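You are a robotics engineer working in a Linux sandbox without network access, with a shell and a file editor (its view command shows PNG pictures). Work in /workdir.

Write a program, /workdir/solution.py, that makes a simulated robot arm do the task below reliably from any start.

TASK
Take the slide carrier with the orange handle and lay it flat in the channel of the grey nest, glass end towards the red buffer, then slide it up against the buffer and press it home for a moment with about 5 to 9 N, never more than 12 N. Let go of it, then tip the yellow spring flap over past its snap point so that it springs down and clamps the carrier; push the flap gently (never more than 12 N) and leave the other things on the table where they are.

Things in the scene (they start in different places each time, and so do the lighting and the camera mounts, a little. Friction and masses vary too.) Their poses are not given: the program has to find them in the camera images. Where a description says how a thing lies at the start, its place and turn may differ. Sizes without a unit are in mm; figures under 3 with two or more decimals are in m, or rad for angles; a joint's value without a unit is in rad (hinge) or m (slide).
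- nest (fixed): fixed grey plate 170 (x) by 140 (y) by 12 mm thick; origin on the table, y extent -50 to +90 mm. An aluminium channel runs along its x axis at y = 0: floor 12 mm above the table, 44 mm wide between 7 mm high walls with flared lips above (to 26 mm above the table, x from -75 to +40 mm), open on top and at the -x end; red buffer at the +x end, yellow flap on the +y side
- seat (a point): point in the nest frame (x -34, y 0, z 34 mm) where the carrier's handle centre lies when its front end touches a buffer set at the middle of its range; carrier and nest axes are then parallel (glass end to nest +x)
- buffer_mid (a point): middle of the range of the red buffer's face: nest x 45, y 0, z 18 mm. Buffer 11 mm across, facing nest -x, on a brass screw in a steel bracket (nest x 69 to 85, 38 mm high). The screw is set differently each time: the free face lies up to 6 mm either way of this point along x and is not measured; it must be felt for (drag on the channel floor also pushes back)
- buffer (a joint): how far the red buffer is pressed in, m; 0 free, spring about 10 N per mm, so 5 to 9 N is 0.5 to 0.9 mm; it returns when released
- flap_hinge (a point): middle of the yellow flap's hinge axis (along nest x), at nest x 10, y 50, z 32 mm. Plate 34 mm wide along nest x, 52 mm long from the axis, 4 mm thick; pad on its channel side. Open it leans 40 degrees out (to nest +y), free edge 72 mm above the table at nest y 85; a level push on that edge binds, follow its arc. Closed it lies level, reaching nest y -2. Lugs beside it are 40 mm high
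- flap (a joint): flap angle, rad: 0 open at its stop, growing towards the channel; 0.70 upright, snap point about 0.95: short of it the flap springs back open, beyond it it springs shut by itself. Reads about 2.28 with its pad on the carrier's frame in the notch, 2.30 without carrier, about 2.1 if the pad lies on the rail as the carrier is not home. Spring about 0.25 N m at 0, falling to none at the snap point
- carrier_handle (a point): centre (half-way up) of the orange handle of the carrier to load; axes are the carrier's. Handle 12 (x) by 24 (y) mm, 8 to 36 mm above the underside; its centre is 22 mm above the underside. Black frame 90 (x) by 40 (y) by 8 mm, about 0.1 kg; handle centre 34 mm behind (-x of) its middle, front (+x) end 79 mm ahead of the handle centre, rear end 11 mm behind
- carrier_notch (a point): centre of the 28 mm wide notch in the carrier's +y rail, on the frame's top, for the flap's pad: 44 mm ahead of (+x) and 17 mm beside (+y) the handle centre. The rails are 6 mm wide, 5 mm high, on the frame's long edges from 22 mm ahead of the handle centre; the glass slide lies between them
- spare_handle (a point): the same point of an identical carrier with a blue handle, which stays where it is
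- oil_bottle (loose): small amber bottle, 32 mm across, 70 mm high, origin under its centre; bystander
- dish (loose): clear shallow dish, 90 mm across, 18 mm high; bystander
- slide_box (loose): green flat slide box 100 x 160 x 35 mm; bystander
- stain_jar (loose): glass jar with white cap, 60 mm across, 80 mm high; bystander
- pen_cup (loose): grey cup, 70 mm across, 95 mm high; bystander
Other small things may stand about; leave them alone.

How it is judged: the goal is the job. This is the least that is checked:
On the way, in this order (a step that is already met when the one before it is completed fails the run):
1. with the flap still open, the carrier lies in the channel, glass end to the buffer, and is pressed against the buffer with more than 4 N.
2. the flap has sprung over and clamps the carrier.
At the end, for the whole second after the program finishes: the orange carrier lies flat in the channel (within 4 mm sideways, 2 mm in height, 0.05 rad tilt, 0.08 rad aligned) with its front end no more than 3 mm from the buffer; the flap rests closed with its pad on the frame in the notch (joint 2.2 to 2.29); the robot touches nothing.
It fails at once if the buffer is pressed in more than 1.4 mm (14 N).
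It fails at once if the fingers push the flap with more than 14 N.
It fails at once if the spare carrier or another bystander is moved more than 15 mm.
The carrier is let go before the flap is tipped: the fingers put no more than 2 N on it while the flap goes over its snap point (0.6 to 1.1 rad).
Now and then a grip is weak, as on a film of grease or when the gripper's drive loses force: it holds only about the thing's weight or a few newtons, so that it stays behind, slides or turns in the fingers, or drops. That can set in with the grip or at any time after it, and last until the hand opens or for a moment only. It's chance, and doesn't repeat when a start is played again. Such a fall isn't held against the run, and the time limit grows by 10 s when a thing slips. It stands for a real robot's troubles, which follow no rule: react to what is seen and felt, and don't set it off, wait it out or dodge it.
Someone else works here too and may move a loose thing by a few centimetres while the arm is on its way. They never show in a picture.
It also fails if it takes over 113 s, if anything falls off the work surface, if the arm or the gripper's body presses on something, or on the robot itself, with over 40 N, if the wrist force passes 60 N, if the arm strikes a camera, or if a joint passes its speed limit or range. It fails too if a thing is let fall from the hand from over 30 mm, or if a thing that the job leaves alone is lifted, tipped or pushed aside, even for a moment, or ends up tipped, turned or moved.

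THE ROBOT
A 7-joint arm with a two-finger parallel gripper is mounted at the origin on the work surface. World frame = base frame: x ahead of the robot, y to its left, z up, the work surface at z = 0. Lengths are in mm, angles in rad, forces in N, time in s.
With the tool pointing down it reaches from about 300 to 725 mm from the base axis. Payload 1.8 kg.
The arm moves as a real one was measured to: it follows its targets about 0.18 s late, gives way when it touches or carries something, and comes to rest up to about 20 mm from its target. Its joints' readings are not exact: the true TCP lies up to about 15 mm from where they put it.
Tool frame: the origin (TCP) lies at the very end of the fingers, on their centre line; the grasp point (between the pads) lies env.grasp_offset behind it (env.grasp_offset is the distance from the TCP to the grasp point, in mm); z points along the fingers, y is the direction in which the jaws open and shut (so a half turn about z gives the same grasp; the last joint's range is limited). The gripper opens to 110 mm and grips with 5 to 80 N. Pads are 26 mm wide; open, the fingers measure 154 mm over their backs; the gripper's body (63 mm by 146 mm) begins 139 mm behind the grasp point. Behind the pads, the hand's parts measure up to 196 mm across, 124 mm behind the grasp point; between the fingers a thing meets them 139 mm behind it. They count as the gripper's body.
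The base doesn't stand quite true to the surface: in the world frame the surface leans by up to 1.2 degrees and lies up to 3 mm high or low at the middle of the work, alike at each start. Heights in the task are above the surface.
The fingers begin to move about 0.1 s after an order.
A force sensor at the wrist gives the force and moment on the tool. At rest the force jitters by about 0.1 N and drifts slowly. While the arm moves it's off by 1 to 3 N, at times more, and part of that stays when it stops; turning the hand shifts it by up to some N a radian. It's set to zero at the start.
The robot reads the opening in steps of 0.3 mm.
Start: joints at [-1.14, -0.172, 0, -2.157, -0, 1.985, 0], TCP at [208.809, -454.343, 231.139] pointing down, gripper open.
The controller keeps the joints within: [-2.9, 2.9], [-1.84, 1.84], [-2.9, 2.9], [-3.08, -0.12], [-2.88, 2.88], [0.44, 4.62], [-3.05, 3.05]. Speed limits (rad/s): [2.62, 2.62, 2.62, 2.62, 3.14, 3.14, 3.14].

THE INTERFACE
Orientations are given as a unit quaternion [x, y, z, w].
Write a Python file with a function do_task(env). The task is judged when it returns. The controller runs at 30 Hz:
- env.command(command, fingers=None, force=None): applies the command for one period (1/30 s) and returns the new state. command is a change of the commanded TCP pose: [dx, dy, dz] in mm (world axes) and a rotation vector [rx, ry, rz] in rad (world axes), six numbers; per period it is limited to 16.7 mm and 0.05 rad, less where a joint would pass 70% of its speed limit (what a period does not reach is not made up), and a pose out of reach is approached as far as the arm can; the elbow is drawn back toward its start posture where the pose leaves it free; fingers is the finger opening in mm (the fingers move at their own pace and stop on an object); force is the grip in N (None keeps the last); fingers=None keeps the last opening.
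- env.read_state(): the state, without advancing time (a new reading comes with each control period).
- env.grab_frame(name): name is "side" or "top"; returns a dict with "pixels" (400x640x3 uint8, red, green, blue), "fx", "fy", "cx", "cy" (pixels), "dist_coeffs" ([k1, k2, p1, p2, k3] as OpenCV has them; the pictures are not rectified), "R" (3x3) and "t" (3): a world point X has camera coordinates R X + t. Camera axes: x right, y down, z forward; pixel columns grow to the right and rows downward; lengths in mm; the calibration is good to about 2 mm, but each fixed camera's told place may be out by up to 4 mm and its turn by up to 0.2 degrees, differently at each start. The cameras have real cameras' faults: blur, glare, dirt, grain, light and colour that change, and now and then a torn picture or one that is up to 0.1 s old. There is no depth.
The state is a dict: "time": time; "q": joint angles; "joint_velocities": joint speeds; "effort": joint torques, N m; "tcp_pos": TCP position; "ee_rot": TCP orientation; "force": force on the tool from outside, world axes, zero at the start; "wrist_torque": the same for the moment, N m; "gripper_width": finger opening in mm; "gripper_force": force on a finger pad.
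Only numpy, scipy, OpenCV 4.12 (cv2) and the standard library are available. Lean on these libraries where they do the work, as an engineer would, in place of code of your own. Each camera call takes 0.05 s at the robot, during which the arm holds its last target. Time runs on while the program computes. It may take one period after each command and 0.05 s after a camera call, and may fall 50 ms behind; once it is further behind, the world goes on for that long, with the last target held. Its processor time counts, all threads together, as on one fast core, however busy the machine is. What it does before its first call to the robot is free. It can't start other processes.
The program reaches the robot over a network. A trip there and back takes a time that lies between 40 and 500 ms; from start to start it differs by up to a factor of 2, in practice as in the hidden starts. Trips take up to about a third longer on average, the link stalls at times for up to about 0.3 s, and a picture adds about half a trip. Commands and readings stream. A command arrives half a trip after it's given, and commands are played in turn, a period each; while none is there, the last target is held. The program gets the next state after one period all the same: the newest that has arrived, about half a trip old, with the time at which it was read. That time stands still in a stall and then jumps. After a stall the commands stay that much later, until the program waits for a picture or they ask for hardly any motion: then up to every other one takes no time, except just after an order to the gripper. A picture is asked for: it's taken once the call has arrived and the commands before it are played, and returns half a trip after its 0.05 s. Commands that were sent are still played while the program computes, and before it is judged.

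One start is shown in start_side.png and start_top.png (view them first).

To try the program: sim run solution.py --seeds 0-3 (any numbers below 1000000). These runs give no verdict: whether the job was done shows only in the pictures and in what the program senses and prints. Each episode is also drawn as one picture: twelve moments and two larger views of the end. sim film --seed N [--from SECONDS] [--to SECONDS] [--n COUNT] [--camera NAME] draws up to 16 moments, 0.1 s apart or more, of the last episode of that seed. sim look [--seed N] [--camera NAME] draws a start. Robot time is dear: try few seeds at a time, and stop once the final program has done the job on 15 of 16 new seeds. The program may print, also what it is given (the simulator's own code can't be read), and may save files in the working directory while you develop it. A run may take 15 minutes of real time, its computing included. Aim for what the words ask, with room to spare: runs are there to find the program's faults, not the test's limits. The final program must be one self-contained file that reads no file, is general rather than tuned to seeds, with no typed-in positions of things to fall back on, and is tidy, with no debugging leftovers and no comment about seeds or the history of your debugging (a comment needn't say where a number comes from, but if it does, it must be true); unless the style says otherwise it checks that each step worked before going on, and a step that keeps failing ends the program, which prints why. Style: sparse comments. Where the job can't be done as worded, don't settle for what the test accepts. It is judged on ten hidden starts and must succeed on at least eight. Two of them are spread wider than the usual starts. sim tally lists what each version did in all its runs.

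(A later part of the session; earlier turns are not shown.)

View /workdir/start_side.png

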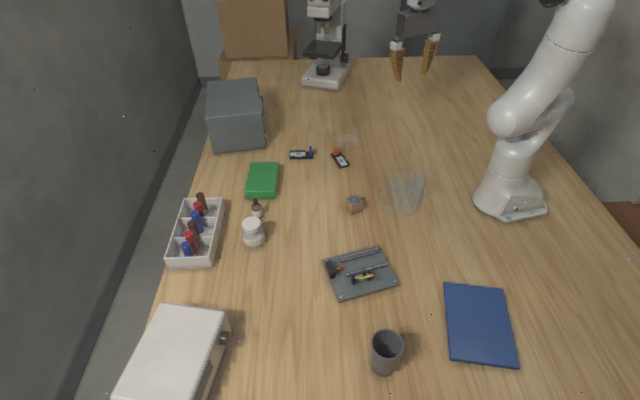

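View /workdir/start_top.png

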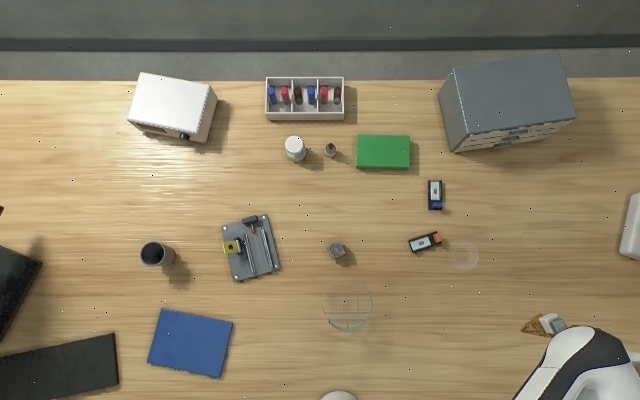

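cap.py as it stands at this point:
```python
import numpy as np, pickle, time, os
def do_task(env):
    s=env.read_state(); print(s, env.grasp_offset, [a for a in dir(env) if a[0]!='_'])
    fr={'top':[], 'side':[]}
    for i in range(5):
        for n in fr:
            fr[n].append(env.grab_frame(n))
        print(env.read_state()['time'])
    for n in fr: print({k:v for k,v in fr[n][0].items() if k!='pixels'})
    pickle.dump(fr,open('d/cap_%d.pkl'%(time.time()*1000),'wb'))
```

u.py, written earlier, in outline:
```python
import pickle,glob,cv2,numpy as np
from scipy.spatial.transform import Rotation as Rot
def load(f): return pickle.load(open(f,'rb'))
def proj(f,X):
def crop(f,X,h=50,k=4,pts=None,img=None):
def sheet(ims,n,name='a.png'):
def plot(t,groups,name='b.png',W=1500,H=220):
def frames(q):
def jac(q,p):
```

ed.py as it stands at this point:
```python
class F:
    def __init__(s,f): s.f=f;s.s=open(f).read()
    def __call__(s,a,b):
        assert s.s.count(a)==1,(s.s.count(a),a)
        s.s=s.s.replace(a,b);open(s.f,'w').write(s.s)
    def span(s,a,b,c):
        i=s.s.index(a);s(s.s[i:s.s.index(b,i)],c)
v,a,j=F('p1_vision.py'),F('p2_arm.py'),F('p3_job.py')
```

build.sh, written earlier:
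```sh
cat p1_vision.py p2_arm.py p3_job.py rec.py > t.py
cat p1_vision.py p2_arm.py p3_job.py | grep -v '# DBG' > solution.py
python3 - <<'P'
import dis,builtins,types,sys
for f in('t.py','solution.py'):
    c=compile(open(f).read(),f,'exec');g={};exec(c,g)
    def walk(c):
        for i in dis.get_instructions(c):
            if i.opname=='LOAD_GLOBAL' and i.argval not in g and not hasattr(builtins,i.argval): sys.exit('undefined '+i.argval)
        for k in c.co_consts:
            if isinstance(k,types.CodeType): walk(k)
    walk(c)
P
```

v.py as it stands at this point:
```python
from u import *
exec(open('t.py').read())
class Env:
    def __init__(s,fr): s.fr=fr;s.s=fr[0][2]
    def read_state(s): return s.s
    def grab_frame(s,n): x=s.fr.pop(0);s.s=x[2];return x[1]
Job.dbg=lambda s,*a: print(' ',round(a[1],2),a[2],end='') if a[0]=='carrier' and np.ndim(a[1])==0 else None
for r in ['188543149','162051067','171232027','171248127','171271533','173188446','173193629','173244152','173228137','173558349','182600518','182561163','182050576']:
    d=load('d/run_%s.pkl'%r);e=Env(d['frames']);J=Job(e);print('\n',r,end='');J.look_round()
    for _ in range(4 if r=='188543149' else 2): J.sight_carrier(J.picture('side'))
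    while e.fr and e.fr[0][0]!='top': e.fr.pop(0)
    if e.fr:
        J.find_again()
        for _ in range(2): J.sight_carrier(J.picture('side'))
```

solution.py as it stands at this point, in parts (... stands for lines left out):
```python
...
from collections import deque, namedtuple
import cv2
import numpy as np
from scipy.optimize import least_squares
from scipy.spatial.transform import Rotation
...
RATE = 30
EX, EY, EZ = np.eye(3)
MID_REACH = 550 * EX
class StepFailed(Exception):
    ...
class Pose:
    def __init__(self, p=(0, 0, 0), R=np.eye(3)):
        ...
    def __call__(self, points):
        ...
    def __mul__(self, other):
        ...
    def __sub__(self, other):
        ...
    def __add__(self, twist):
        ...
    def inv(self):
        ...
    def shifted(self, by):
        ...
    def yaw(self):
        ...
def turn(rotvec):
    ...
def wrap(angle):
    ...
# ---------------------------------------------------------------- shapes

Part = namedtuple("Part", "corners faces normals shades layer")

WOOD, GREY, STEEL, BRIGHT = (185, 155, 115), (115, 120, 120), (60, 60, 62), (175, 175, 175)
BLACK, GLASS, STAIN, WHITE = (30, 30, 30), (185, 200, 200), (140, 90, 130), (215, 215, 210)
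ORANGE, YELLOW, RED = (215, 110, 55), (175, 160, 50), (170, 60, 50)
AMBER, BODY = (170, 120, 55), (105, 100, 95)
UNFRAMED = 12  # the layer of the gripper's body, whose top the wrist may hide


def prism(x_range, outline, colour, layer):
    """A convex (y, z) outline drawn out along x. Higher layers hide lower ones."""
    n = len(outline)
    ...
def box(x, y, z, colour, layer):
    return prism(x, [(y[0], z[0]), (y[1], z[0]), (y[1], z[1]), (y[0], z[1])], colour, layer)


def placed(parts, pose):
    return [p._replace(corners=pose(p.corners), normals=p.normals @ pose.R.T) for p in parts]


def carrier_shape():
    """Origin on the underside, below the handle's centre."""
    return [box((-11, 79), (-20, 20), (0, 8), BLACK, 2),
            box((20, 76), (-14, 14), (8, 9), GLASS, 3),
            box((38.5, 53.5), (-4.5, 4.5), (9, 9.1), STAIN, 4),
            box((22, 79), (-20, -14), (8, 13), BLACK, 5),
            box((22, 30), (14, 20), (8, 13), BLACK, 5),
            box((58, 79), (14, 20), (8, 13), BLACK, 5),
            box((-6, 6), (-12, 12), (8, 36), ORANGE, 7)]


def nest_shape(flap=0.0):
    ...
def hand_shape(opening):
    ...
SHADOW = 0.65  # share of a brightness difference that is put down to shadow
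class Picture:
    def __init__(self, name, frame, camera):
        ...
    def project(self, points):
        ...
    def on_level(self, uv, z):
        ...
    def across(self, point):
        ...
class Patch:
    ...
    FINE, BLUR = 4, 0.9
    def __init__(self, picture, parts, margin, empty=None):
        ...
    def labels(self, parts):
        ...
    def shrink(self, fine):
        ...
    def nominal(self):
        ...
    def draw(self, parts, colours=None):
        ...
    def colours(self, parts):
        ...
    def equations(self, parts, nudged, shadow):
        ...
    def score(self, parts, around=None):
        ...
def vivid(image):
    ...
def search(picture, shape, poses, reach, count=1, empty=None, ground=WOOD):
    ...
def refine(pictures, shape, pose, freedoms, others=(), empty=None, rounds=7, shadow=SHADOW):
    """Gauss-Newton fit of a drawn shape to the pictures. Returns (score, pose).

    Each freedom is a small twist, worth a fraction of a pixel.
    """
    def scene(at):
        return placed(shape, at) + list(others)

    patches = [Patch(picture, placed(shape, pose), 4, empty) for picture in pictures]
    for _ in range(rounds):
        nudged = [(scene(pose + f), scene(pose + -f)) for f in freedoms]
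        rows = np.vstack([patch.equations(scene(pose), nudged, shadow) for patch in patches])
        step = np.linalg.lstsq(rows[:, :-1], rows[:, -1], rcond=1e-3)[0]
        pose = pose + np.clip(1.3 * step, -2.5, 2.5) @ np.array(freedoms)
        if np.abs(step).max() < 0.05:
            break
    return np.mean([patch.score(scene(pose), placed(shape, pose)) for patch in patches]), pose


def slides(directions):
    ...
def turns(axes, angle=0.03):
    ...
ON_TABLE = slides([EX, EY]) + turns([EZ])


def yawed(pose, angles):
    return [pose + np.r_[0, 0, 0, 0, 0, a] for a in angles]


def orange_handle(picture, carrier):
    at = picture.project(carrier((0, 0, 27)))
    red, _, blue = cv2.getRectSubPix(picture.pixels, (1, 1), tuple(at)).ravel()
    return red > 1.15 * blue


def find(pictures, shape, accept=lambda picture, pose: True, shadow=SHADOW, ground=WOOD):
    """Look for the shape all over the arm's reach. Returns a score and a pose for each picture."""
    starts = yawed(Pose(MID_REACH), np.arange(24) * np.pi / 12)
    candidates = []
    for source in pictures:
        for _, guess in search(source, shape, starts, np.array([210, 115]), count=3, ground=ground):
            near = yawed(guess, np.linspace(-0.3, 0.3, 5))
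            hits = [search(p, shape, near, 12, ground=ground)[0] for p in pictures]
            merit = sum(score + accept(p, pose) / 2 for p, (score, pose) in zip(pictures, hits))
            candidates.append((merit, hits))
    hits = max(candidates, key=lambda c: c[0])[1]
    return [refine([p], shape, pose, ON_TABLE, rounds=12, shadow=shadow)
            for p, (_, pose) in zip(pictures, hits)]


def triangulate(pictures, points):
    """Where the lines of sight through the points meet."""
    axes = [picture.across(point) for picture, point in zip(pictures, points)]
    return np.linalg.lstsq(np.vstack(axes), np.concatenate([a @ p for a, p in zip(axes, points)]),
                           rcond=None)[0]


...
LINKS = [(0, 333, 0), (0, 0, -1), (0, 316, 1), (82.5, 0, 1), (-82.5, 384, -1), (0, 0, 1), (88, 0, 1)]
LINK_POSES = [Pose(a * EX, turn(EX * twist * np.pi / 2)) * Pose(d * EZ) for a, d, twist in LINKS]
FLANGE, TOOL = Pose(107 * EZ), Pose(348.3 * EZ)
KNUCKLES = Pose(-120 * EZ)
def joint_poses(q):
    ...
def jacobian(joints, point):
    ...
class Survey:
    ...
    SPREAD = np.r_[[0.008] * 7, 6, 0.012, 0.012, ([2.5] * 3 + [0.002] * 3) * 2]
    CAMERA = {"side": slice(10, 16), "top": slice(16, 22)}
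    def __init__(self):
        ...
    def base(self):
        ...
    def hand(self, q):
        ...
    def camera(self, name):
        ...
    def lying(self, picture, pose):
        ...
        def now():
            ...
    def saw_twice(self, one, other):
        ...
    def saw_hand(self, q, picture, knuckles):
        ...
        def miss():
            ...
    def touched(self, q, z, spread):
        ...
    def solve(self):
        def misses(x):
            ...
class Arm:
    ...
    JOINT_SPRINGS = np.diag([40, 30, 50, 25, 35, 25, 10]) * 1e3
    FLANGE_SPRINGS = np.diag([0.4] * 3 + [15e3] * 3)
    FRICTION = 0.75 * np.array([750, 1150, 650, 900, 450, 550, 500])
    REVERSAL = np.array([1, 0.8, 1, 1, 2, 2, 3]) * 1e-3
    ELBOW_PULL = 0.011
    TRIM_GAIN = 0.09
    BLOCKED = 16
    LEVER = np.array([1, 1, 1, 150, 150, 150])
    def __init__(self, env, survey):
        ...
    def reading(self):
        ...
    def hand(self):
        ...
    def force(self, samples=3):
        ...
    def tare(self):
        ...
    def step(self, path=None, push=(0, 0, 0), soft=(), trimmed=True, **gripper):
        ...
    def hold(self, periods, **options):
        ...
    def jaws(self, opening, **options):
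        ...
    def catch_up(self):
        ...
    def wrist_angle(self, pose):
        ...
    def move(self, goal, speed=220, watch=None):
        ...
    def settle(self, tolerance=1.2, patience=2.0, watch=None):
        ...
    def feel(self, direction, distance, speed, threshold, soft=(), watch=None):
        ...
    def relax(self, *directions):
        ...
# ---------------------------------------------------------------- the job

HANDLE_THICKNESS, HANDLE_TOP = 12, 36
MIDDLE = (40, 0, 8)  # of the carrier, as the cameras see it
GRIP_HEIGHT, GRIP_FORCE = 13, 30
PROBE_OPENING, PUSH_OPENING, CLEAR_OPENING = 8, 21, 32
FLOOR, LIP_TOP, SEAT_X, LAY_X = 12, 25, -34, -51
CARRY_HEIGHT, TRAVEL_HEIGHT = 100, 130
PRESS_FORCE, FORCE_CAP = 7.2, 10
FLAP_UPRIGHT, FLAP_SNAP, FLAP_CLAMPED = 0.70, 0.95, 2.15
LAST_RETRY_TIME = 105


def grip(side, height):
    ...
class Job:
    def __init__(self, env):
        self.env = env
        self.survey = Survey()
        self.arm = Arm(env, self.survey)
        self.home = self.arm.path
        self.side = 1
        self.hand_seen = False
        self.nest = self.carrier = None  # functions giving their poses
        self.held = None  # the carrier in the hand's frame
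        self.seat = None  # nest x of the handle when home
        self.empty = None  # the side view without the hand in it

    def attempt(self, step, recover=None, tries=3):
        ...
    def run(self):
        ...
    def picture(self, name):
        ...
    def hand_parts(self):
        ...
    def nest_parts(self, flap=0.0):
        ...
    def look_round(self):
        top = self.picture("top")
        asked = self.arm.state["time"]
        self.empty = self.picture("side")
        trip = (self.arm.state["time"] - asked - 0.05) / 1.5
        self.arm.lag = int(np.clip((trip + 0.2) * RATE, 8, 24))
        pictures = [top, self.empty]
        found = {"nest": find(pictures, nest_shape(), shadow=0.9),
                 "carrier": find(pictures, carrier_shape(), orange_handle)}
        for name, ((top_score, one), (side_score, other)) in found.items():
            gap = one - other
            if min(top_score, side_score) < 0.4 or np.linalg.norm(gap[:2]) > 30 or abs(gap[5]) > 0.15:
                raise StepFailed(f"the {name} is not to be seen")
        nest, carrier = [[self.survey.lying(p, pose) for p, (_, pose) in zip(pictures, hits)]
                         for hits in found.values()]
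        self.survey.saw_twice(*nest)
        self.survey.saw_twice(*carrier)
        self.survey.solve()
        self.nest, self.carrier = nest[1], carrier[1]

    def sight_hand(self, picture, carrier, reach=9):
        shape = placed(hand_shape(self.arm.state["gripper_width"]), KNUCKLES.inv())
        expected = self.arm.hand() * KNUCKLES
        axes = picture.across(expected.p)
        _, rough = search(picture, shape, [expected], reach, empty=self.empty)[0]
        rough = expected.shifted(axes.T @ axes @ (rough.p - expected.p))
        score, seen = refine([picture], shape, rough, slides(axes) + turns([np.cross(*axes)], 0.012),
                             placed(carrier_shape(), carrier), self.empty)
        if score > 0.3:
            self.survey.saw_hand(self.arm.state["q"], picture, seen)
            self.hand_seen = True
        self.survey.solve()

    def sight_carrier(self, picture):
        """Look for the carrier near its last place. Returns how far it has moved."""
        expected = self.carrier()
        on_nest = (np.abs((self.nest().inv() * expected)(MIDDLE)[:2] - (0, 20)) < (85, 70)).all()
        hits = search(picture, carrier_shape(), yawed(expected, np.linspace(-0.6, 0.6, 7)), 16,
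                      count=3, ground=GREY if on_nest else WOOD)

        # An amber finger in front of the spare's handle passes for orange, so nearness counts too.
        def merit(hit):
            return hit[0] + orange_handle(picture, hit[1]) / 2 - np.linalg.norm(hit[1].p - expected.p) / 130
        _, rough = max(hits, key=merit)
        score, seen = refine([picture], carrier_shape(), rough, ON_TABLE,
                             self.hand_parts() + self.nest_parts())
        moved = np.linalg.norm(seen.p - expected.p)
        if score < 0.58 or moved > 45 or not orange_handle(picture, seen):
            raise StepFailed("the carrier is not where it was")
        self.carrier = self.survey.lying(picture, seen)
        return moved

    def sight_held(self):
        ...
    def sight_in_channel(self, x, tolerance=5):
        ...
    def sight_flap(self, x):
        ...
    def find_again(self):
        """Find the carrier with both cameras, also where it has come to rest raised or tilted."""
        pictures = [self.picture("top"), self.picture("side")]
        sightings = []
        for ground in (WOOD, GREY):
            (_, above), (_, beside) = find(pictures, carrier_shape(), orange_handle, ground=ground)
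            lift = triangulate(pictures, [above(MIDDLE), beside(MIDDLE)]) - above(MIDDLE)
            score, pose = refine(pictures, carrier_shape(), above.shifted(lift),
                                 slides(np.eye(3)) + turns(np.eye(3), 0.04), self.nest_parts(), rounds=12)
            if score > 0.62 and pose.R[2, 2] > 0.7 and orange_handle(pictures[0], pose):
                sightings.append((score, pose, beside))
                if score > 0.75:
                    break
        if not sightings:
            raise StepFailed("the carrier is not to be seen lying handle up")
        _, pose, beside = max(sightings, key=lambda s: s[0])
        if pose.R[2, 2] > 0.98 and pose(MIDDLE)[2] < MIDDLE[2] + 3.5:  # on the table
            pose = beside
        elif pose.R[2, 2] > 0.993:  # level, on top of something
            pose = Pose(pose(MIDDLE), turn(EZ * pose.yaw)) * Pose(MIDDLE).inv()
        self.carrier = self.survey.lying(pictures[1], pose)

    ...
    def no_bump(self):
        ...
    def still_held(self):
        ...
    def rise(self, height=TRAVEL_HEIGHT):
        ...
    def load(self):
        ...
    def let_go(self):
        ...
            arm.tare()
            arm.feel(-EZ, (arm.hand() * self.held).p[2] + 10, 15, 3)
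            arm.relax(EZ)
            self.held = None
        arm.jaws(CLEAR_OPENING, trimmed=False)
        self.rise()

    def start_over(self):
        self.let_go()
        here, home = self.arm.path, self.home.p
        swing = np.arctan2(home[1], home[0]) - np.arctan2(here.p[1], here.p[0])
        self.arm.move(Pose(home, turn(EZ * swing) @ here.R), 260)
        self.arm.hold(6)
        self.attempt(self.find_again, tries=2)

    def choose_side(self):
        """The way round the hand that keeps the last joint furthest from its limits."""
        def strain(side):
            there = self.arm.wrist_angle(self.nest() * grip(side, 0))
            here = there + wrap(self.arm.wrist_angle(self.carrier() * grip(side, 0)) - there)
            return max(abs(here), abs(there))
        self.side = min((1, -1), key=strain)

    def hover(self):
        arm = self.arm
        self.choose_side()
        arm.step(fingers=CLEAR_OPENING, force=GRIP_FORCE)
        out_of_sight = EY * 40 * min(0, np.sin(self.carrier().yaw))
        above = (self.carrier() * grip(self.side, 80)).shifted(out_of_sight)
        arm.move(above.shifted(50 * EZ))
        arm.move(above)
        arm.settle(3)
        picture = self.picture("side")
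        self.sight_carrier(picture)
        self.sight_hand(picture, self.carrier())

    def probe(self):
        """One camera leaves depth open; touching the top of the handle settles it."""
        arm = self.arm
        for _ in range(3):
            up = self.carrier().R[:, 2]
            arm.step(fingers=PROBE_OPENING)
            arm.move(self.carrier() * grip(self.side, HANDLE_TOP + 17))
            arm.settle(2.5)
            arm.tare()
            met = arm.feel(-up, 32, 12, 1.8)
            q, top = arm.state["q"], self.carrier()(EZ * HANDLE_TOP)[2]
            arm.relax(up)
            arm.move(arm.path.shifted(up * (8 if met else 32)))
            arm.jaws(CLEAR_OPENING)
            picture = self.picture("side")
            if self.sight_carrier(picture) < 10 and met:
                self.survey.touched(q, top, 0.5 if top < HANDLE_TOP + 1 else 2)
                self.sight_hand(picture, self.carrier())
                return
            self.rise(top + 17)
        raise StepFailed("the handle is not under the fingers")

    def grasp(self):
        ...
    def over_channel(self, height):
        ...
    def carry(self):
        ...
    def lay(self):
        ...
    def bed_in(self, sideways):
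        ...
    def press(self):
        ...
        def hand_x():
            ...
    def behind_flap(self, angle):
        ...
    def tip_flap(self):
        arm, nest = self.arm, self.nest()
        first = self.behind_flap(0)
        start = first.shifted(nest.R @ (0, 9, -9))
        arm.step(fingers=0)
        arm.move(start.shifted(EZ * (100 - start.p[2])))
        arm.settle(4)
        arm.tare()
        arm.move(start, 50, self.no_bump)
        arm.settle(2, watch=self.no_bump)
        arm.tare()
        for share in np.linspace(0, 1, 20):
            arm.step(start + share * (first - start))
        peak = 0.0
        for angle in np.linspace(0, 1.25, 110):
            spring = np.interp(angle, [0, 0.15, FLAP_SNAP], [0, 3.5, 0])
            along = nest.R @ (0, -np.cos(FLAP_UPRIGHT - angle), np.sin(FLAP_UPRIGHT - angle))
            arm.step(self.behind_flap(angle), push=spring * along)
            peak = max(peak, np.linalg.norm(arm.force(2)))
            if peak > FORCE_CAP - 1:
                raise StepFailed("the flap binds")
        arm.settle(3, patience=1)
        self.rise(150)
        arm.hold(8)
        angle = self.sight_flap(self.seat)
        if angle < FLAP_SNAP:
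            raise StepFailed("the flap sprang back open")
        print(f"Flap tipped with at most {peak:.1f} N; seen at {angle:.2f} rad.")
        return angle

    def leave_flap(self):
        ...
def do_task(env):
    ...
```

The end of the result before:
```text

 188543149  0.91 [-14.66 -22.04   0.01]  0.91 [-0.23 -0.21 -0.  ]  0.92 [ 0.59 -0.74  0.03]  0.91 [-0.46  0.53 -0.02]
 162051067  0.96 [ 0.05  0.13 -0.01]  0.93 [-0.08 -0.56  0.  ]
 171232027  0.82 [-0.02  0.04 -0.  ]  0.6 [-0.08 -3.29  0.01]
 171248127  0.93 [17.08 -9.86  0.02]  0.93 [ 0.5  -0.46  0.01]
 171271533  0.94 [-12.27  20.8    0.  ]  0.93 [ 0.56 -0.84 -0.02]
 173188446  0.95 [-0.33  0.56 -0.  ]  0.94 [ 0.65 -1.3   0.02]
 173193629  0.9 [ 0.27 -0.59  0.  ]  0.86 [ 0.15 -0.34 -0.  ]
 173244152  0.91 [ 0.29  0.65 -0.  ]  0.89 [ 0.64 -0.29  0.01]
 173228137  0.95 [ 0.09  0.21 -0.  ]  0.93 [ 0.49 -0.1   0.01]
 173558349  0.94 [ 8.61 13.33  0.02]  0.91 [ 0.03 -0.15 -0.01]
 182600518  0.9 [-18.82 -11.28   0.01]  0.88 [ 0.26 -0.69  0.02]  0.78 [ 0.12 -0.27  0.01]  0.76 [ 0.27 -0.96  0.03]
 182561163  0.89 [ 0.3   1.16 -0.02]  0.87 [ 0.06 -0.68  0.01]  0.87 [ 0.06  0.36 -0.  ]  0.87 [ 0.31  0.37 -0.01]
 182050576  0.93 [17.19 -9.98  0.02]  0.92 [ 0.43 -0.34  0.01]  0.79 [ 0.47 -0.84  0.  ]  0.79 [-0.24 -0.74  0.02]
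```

```bash
cd /workdir; sed -i 's/score < 0.58 or moved/score < 0.5 or moved/' p3_job.py; sh build.sh && sim run solution.py --seeds 108 && sim run solution.py --seeds 200-204
```

```text
seed 108: ran (56.49 s, 2.83 s of it while the program computed)
  peaks (forces smoothed over 0.04 s; joint_speed as a share of its limit): {'wrist_N': 7.52, 'joint_speed': 0.26}; upsets: ['carrier was moved 27 mm at 4.2 s']
  printed:
    Pressed home with 7.4 N; handle felt at nest x -36.2, seen at -37.0.
    Flap tipped with at most 5.9 N; seen at 2.26 rad.
    Done: the carrier is home and clamped.
seed 108 drawn, picture: /workdir/pics/film_37_108.png
1 run
seed 200: ran (79.74 s, 4.39 s of it while the program computed)
  peaks (forces smoothed over 0.04 s; joint_speed as a share of its limit): {'wrist_N': 7.37, 'joint_speed': 0.3}
  printed:
    Trying again: the carrier slipped out of the fingers
    Pressed home with 7.2 N; handle felt at nest x -32.2, seen at -33.3.
    Flap tipped with at most 5.8 N; seen at 2.22 rad.
    Done: the carrier is home and clamped.
seed 201: ran (58.89 s, 2.99 s of it while the program computed)
  peaks (forces smoothed over 0.04 s; joint_speed as a share of its limit): {'wrist_N': 7.36, 'joint_speed': 0.25}
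  printed:
    Pressed home with 7.0 N; handle felt at nest x -31.5, seen at -32.9.
    Flap tipped with at most 5.5 N; seen at 2.26 rad.
    Done: the carrier is home and clamped.
seed 202: ran (57.98 s, 2.94 s of it while the program computed)
  peaks (forces smoothed over 0.04 s; joint_speed as a share of its limit): {'wrist_N': 7.44, 'joint_speed': 0.29}
  printed:
    Pressed home with 7.0 N; handle felt at nest x -36.2, seen at -36.3.
    Flap tipped with at most 5.5 N; seen at 2.32 rad.
    Done: the carrier is home and clamped.
seed 203: ran (11.67 s, 6.29 s of it while the program computed)
  peaks (forces smoothed over 0.04 s; joint_speed as a share of its limit): {'wrist_N': 0.08, 'joint_speed': 0.0}
  printed:
    Trying again: the carrier is not to be seen
    Trying again: the carrier is not to be seen
    Stopped: the carrier is not to be seen
seed 204: ran (59.66 s, 2.91 s of it while the program computed)
  peaks (forces smoothed over 0.04 s; joint_speed as a share of its limit): {'wrist_N': 7.46, 'joint_speed': 0.37}
  printed:
    Pressed home with 6.9 N; handle felt at nest x -39.1, seen at -39.5.
    Flap tipped with at most 5.9 N; seen at 2.20 rad.
    Done: the carrier is home and clamped.
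seed 200 drawn, picture: /workdir/pics/film_42_200.png
seed 201 drawn, picture: /workdir/pics/film_42_201.png
seed 202 drawn, picture: /workdir/pics/film_42_202.png
seed 203 drawn, picture: /workdir/pics/film_42_203.png
seed 204 drawn, picture: /workdir/pics/film_42_204.png
5 run
```

```bash
cd /workdir; cat > cap.py <<'E'
import pickle
def do_task(env):
    fr=[(n,env.grab_frame(n),env.read_state(),0) for n in ('top','side')]
    name='d/st_%d.pkl'%(abs(fr[0][1]['t'][2])*1000);print(name)
    pickle.dump(fr,open(name,'wb'))
E
sim run cap.py --seeds 203; cat > v.py <<'E'
from u import *
exec(open('solution.py').read())
fr=load(glob.glob('d/st_*')[0]);P=[Picture(n,f,Pose(f['t'],f['R']).inv()) for n,f,_,_ in fr]
print([(s,p.p,p.yaw) for s,p in find(P,carrier_shape(),orange_handle)])
for p in P: print([(round(s,2),q.p,round(q.yaw,2),orange_handle(p,q)) for s,q in search(p,carrier_shape(),yawed(Pose(MID_REACH),np.arange(24)*np.pi/12),np.array([210,115]),3)])
sheet([cv2.resize(f[1]['pixels'],None,fx=2,fy=2,interpolation=cv2.INTER_CUBIC) for f in fr],1)
E
python3 v.py
```

View /workdir/a.png

```text
seed 203: ran (2.32 s)
  peaks (forces smoothed over 0.04 s; joint_speed as a share of its limit): {'wrist_N': 0.08, 'joint_speed': 0.0}
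  printed:
    d/st_1100036.pkl
1 run
[(np.float64(0.3335731327533722), array([ 572.71, -294.07,    0.  ]), np.float64(-0.4318225318752228)), (np.float64(0.4070689082145691), array([ 561.41, -304.62,    0.  ]), np.float64(-0.20455240510404102))]
[(0.81, array([635.2 , -23.59,   0.  ]), np.float64(2.88), np.True_), (0.58, array([ 558.44, -283.56,    0.  ]), np.float64(-0.52), np.True_), (0.56, array([444.69, -41.28,   0.  ]), np.float64(1.31), np.True_)]
[(0.67, array([ 652.96, -332.77,    0.  ]), np.float64(2.88), np.True_), (0.65, array([ 545.83, -313.47,    0.  ]), np.float64(0.0), np.True_), (0.59, array([545.34, 157.89,   0.  ]), np.float64(0.0), np.True_)]
```

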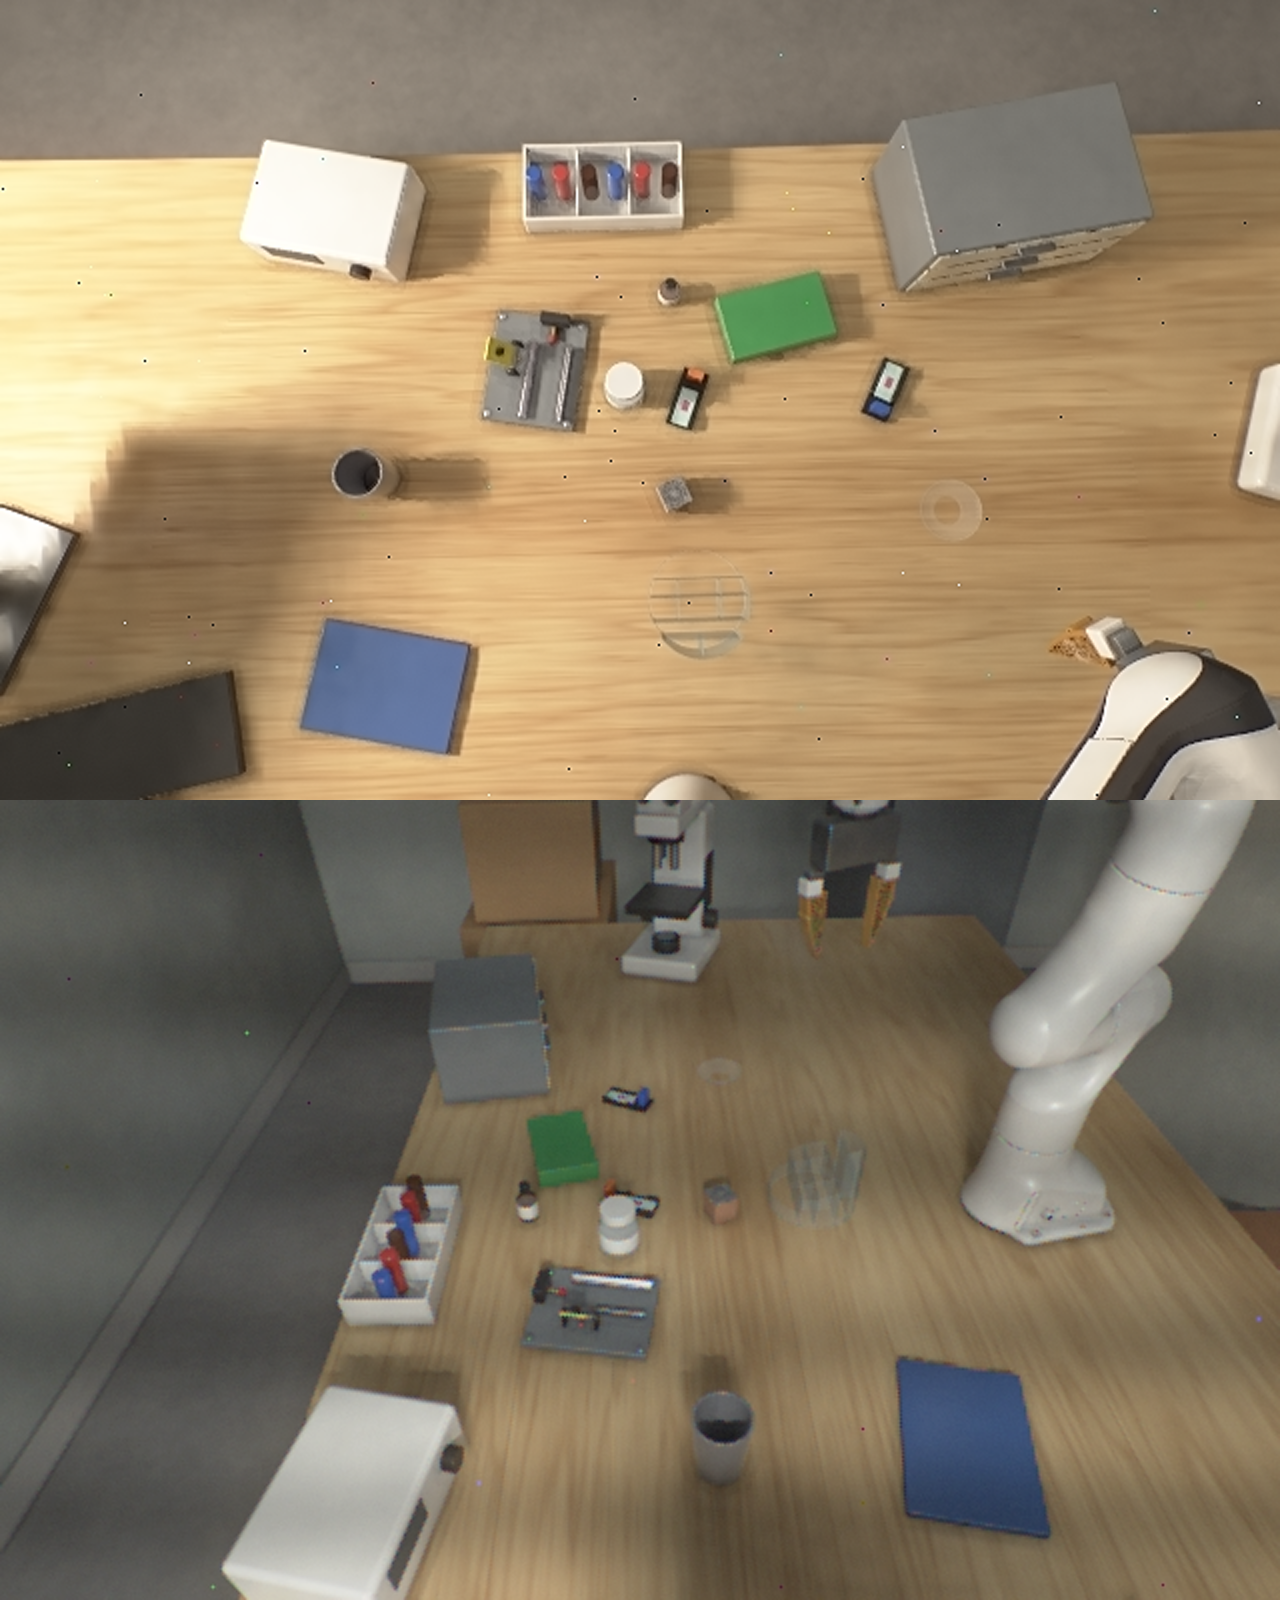

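```bash
cd /workdir; python3 - <<'E'
from ed import *
v("def carrier_shape():","def carrier_shape(handle=ORANGE):");v("(8, 36), ORANGE, 7","(8, 36), handle, 7")
v("AMBER, BODY = (170, 120, 55), (105, 100, 95)","AMBER, BODY, BLUE = (170, 120, 55), (105, 100, 95), (55, 70, 150)")
v("return np.mean([patch.score(scene(pose), placed(shape, pose)) for patch in patches]), pose","return min(patch.score(scene(pose), placed(shape, pose)) for patch in patches), pose")
v.span("def orange_handle","def find",'''def orange_handle(picture, carrier):
    """From 0 to 1, how much redder than its surroundings the handle is."""
    at = tuple(picture.project(carrier((0, 0, 27))))
    handle, around = [cv2.getRectSubPix(picture.pixels, (n, n), at) + 1 for n in (3, 41)]
    redness = np.max(handle[..., 0] / handle[..., 1]) / np.median(around[..., 0] / around[..., 1])
    return np.clip((redness - 1.08) / 0.25, 0, 1)


''')
v("accept=lambda picture, pose: True","favour=lambda picture, pose: 0")
v("""            merit = sum(score + accept(p, pose) / 2 for p, (score, pose) in zip(pictures, hits))
            candidates.append((merit, hits))""","""            merits = [score + favour(p, pose) / 2 for p, (score, pose) in zip(pictures, hits)]
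            candidates.append((sum(merits) + 2 * max(merits), hits))""")
v("def triangulate",'''def agree(hits, least):
    (score, one), (other_score, other) = hits
    gap = one - other
    return min(score, other_score) > least and np.linalg.norm(gap[:2]) < 30 and abs(gap[5]) < 0.15


def triangulate''')
j.span('        found = {"nest"',"    def sight_hand",'''        nest = find(pictures, nest_shape(), shadow=0.9)
        if not agree(nest, 0.35):
            raise StepFailed("the nest is not to be seen")
        carrier = find(pictures, carrier_shape(), orange_handle)
        self.dbg('found', *[np.r_[s, p.p[:2], p.yaw] for s, p in nest + carrier], [orange_handle(p, h[1]) for p, h in zip(pictures, carrier)])  # DBG
        self.take_clear_view(pictures, carrier)

        # A second thing seen by both cameras shows the table's lean; the spare will do.
        second = carrier if agree(carrier, 0.7) else find(pictures, carrier_shape(BLUE))
        for hits in [nest, second] if agree(second, 0.7) else [nest]:
            self.survey.saw_twice(*[self.survey.lying(p, pose) for p, (_, pose) in zip(pictures, hits)])
        self.survey.solve()
        self.nest = self.survey.lying(self.empty, nest[1][1])

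    def take_clear_view(self, pictures, hits):
        """Place the carrier on the table by the side camera or, if hidden from that, by the top one."""
        scores = [score * (orange_handle(p, pose) > 0) for p, (score, pose) in zip(pictures, hits)]
        best = 1 if scores[1] > 0.72 else np.argmax(scores)
        if scores[best] < 0.65:
            raise StepFailed("the carrier is not to be seen lying handle up")
        self.carrier = self.survey.lying(pictures[best], hits[best][1])
        self.hidden = pictures[best].name == "top"

''')
j("        self.hand_seen = False\n","        self.hand_seen = False\n        self.hidden = False  # the carrier, from the side camera\n")
j("""        sightings = []
""","""        sightings, hits = [], {}
""")
j("            (_, above), (_, beside) = find(pictures, carrier_shape(), orange_handle, ground=ground)\n","            hits[ground] = find(pictures, carrier_shape(), orange_handle, ground=ground)\n            (_, above), (_, beside) = hits[ground]\n")
j("""            raise StepFailed("the carrier is not to be seen lying handle up")
        _, pose, beside""","""            return self.take_clear_view(pictures, hits[WOOD])
        self.hidden = False
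        _, pose, beside""")
j.span("    def start_over","    def choose_side",'''    def start_over(self):
        self.let_go()
        here, home = self.arm.path, self.home.p
        swing = np.arctan2(home[1], home[0]) - np.arctan2(here.p[1], here.p[0])
        self.arm.move(Pose(home, turn(EZ * swing) @ here.R), 260)
        self.arm.hold(6)
        self.attempt(self.find_again, tries=2)

''')
j("""        self.sight_carrier(picture)
        self.sight_hand(picture, self.carrier())
""","""        if not self.hidden:
            self.sight_carrier(picture)
        self.sight_hand(picture, self.carrier())
        if self.hidden:  # swing aside, so that the top camera sees whether it was moved
            self.rise()
            arm.move(Pose(R=turn(-0.5 * EZ)) * arm.path)
            arm.hold(6)
            self.sight_carrier(self.picture("top"))
            arm.move(self.carrier() * grip(self.side, TRAVEL_HEIGHT))
""")
j("            if self.sight_carrier(picture) < 10 and met:","            if (self.hidden or self.sight_carrier(picture) < 10) and met:")
j("            self.rise(top + 17)\n","            if self.hidden:\n                break\n            self.rise(top + 17)\n")
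j("TRAVEL_HEIGHT = 100, 130","TRAVEL_HEIGHT = 112, 130")
j("nest.R @ (0, 9, -9)","nest.R @ (0, 6, -8)")
E
sh build.sh; cat > v.py <<'E'
from u import *
exec(open('t.py').read())
class Env:
    def __init__(s,fr): s.fr=fr;s.s=fr[0][2]
    def read_state(s): return s.s
    def grab_frame(s,n): x=s.fr.pop(0);s.s=x[2];return x[1]
J=Job(Env(load('d/st_1100036.pkl')*2));J.look_round();print(J.hidden,len(J.survey.evidence),J.carrier().p);J.find_again();print(J.hidden,J.carrier().p)
for r in ['188543149','162051067','171232027','171271533','173188446','173244152','173228137','173558349','182600518','182561163','182050576','179019250']:
    d=load('d/run_%s.pkl'%r);e=Env(d['frames']);J=Job(e);print(r);J.look_round();assert not J.hidden
    for _ in range(2): J.sight_carrier(J.picture('side'))
    k=[i for i,f in enumerate(e.fr) if f[0]=='top']
    if k: e.fr=e.fr[k[-1]:];J.find_again();assert not J.hidden
E
OMP_NUM_THREADS=1 python3 v.py | sed 's/np.float32//g'
```

```text
0.9 found [  0.69 644.94 194.1   -0.17] [  0.79 643.57 186.18  -0.17] [  0.87 631.1  -25.41   2.79] [  0.24 631.17 -38.78   2.44] [(1.0), (1.0)]
True 2 [630.38 -27.36   0.  ]
0.9 again 0.02 [631.67 -28.1  -18.64] 2.8 [0.13 0.06 0.99] [  25.25 -218.2   -18.64]
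0.9 again -0.13 [631.72 -27.45 -32.93] 2.82 [0.27 0.1  0.96] [  25.19 -217.55  -32.93]
True [630.34 -27.07   0.  ]
188543149
0.7 found [  0.7  575.19 186.29  -0.09] [  0.81 577.57 192.07  -0.1 ] [   0.92  529.91 -250.6     0.34] [   0.89  533.2  -237.52    0.32] [(0.56031847), (1.0)]
7.6 carrier 0.91 [-14.66 -22.04   0.01]
13.2 carrier 0.91 [-0.23 -0.21 -0.  ]
162051067
0.8 found [  0.58 549.53 228.37  -0.29] [  0.8  544.32 229.91  -0.29] [   0.9   500.13 -227.05   -0.52] [   0.96  498.22 -218.15   -0.55] [(0.5191307), (1.0)]
7.4 carrier 0.96 [ 0.05  0.13 -0.01]
12.5 carrier 0.93 [-0.08 -0.56  0.  ]
171232027
0.6 found [  0.72 630.58 128.27   0.27] [  0.7  632.06 122.48   0.26] [   0.88  624.17 -189.6    -1.38] [   0.83  626.17 -191.62   -1.37] [(0.97409105), (1.0)]
7.1 carrier 0.82 [-0.02  0.04 -0.  ]
12.2 carrier 0.6 [-0.08 -3.29  0.01]
171271533
1.0 found [  0.65 595.87 198.28   0.04] [  0.75 594.55 199.61   0.03] [   0.92  654.88 -271.75    3.1 ] [   0.92  653.76 -267.12    3.1 ] [(0.8813052), (0.9405198)]
7.7 carrier 0.94 [-12.27  20.8    0.  ]
13.3 carrier 0.93 [ 0.56 -0.84 -0.02]
173188446
0.7 found [  0.63 559.03  75.42  -0.26] [  0.78 563.03  79.82  -0.25] [   0.89  517.65 -189.78    0.23] [   0.93  523.41 -179.96    0.2 ] [(0.7842307), (1.0)]
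7.7 carrier 0.95 [-0.33  0.56 -0.  ]
12.8 carrier 0.94 [ 0.65 -1.3   0.02]
173244152
0.7 found [  0.69 546.72  20.53  -0.07] [  0.83 548.15  24.06  -0.08] [   0.93  490.9  -415.64    1.37] [   0.93  492.29 -406.52    1.37] [(0.80074024), (1.0)]
7.2 carrier 0.91 [ 0.29  0.65 -0.  ]
12.2 carrier 0.89 [ 0.64 -0.29  0.01]
173228137
0.8 found [  0.68 626.27  90.64  -0.17] [  0.85 629.42  93.29  -0.17] [  0.91 513.78 -60.12   1.07] [  0.95 517.15 -56.86   1.07] [(0.4408822), (0.97683907)]
7.3 carrier 0.95 [0.21 0.13 0.  ]
12.4 carrier 0.93 [ 0.59 -0.07  0.01]
173558349
0.8 found [  0.71 517.15 197.79   0.17] [  0.78 514.9  193.99   0.17] [   0.92  653.77 -166.49   -2.25] [   0.93  652.51 -167.89   -2.26] [(0.71844244), (1.0)]
7.4 carrier 0.94 [ 8.58 13.38  0.02]
13.0 carrier 0.91 [ 0.03 -0.16 -0.01]
182600518
0.9 found [  0.59 595.59 138.13   0.17] [  0.79 591.44 144.54   0.17] [   0.89  542.02 -323.65    0.19] [   0.9   541.8  -305.79    0.17] [(0.45249224), (1.0)]
7.8 carrier 0.9 [-18.82 -11.28   0.01]
13.3 carrier 0.88 [ 0.26 -0.69  0.02]
25.0 again 0.78 [ 529.92 -105.58    2.04] 0.4 [-0.01  0.12  0.99] [-102.4  -232.07    2.04]
182561163
0.6 found [  0.72 614.57  96.43  -0.22] [  0.86 614.07 103.35  -0.21] [   0.91  463.57 -296.01    0.03] [   0.89  464.72 -281.72    0.02] [(0.63004494), (0.76671886)]
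5.9 carrier 0.89 [ 0.3   1.16 -0.02]
10.6 carrier 0.87 [ 0.06 -0.68  0.01]
21.2 again 0.88 [513.18 -56.52   1.62] 0.21 [-0.    0.09  1.  ] [ -66.56 -172.55    1.62]
182050576
0.9 found [  0.68 477.73  41.29  -0.25] [  0.79 480.46  48.09  -0.24] [   0.91  502.49 -193.58    0.36] [   0.92  504.97 -180.67    0.33] [(0.6188965), (1.0)]
7.5 carrier 0.93 [17.19 -9.98  0.02]
13.2 carrier 0.92 [ 0.43 -0.34  0.01]
29.2 again 0.77 [427.79  57.28  10.33] -0.27 [0.02 0.05 1.  ] [-53.47   2.13  10.33]
179019250
0.8 found [  0.69 519.11  66.11  -0.14] [  0.84 520.68  67.93  -0.14] [   0.89  529.15 -193.72   -0.85] [   0.9   532.56 -188.16   -0.85] [(1.0), (1.0)]
7.7 carrier 0.9 [ 0.28 -0.44 -0.  ]
13.2 carrier 0.85 [-0.05 -0.64  0.01]
46.1 again 0.81 [463.63  75.93  14.  ] -0.15 [0.03 0.   1.  ] [-56.49   1.76  14.  ]
```

```bash
cd /workdir; python3 - <<'E'
from ed import *
j("and orange_handle(pictures[0], pose):","and any(orange_handle(p, pose) for p in pictures):")
E
sh build.sh; sim run cap.py --seeds 300-323 | grep -o 'd/st_.*' > list.txt; cat > v.py <<'E'
from u import *
exec(open('t.py').read())
class Env:
    def __init__(s,fr): s.fr=list(fr);s.s=fr[0][2]
    def read_state(s): return s.s
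    def grab_frame(s,n): x=s.fr.pop(0);s.s=x[2];return x[1]
ims=[]
for i,f in enumerate(open('list.txt').read().split()):
    fr=load(f);J=Job(Env(fr));print(300+i,end=' ');a=fr[0][1]['pixels'].copy()
    try:
        J.look_round()
        if J.hidden or len(J.survey.evidence)<2: print('   hidden',J.hidden,len(J.survey.evidence))
        for p in proj(fr[0][1],[J.carrier()(MIDDLE),J.nest().p]): cv2.circle(a,tuple(map(int,p)),3,(255,0,255),-1)
    except StepFailed as e: print('   FAIL',e)
    a=a[105:335,130:480].copy();cv2.putText(a,str(300+i),(3,222),0,.6,(255,0,0),2);ims.append(a)
sheet(ims,5)
E
OMP_NUM_THREADS=1 python3 v.py | sed 's/np.float32//g'
```

View /workdir/a.png

```text
300 0.6 found [  0.69 572.37 159.39  -0.14] [  0.87 572.68 157.54  -0.15] [   0.92  552.48 -265.94    0.03] [   0.92  551.26 -263.9     0.02] [(0.6776705), (1.0)]
301 0.9 found [  0.6  495.82  67.22   0.26] [  0.86 496.74  75.11   0.26] [   0.93  543.3  -336.07    1.76] [   0.93  543.4  -324.54    1.74] [(0.7374644), (0.91740465)]
302 0.6 found [  0.68 485.22 178.32   0.04] [  0.65 482.97 181.89   0.03] [  0.93 628.13  16.04  -1.87] [  0.93 626.08  18.43  -1.87] [(0.5866232), (1.0)]
303 0.7 found [  0.66 525.27 139.19  -0.13] [  0.86 522.09 142.56  -0.14] [   0.92  604.52 -374.69   -3.09] [   0.95  603.35 -366.75   -3.12] [(0.7000637), (0.9444094)]
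304 0.7 found [  0.69 555.74 248.08   0.07] [  0.7  553.13 237.13   0.07] [   0.93  514.6  -425.54    0.58] [   0.94  511.24 -436.24    0.55] [(0.6941099), (1.0)]
305 0.7 found [  0.68 623.01 206.38   0.02] [  0.75 618.83 195.94   0.02] [   0.91  573.78 -193.37   -2.78] [   0.92  571.48 -201.23   -2.77] [(0.5901408), (1.0)]
306 0.7 found [  0.64 596.26 240.91   0.22] [  0.8  594.54 235.28   0.21] [   0.9   573.51 -227.89   -1.94] [   0.95  573.54 -228.36   -1.95] [(0.9707756), (1.0)]
307 0.7 found [  0.66 478.55 106.05   0.24] [  0.85 479.14 108.46   0.25] [   0.9   659.69 -184.75    0.2 ] [   0.92  659.11 -178.57    0.19] [(0.72289944), (0.73632383)]
308 0.8 found [  0.6  661.86  42.84  -0.  ] [  0.74 658.53  45.38  -0.  ] [   0.9   657.96 -124.57   -2.08] [   0.95  656.42 -124.88   -2.08] [(0.48615456), (1.0)]
309 0.7 found [  0.65 610.94 129.99   0.06] [  0.78 607.11 135.19   0.07] [   0.88  564.73 -177.01    0.13] [   0.9   560.57 -165.85    0.09] [(0.6792717), (0.904315)]
310 0.8 found [  0.67 567.   203.18   0.11] [  0.74 559.86 203.56   0.1 ] [   0.92  639.84 -199.28    2.58] [   0.94  632.82 -195.15    2.57] [(0.5898099), (0.9931278)]
311 1.0 found [  0.61 457.97 223.94   0.12] [  0.8  450.67 223.82   0.11] [   0.93  610.98 -315.98    0.68] [   0.93  604.02 -312.89    0.66] [(0.8593888), (1.0)]
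312 0.9 found [  0.6  483.3  183.53  -0.28] [  0.8  493.48 184.81  -0.29] [  0.91 648.51 -54.05   2.47] [  0.95 659.49 -53.94   2.47] [(0.94209576), (1.0)]
313 0.8 found [  0.65 532.13 157.39  -0.05] [  0.81 529.84 151.81  -0.07] [  0.91 470.85 -86.35   0.04] [  0.88 470.01 -88.3    0.02] [(0.46316242), (0.5885973)]
314 1.0 found [  0.7  591.65 172.83   0.04] [  0.87 595.55 176.9    0.03] [   0.92  461.32 -109.13    0.09] [   0.93  466.19 -101.93    0.08] [(0.5540118), (1.0)]
315 0.7 found [  0.67 511.27 202.54   0.14] [  0.66 514.45 207.82   0.14] [  0.91 626.89 -86.37  -2.12] [  0.92 629.75 -77.71  -2.12] [(0.57398367), (1.0)]
316 0.7 found [  0.71 655.2   38.87   0.01] [  0.85 661.32  35.85   0.01] [   0.94  543.23 -407.99    1.87] [   0.93  551.61 -408.58    1.87] [(0.8538122), (1.0)]
317 0.8 found [  0.61 563.51 227.08   0.18] [  0.72 562.74 224.86   0.18] [   0.86  483.58 -109.36   -0.52] [   0.93  483.94 -108.1    -0.54] [(0.5393877), (1.0)]
318 0.7 found [  0.62 601.46 268.94  -0.24] [  0.81 607.21 272.38  -0.24] [   0.89  596.65 -115.74   -1.58] [   0.91  603.43 -107.57   -1.57] [(0.47717524), (1.0)]
319 0.7 found [  0.65 424.31 161.43  -0.14] [  0.78 425.   158.53  -0.13] [   0.91  608.68 -139.37    1.8 ] [   0.94  609.   -140.76    1.79] [(0.9320197), (1.0)]
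320 0.6 found [  0.63 583.24 173.32   0.09] [  0.83 586.6  165.58   0.09] [   0.9   492.35 -133.88    0.11] [   0.92  495.86 -141.02    0.09] [(0.5719142), (1.0)]
321 0.9 found [  0.58 551.59  81.38   0.12] [  0.7  553.76  78.02   0.13] [   0.89  454.76 -282.58   -1.35] [   0.94  457.14 -281.34   -1.33] [(0.5816355), (1.0)]
322 1.1 found [  0.69 532.77 233.28  -0.15] [  0.75 531.11 235.17  -0.14] [   0.92  642.99 -219.79    2.44] [   0.93  640.93 -213.77    2.43] [(1.0), (1.0)]
323 0.9 found [  0.69 543.21 182.27   0.15] [  0.77 543.2  183.04   0.14] [   0.91  503.05 -156.03    0.  ] [   0.93  504.5  -152.6    -0.01] [(0.37645578), (0.95742846)]
```

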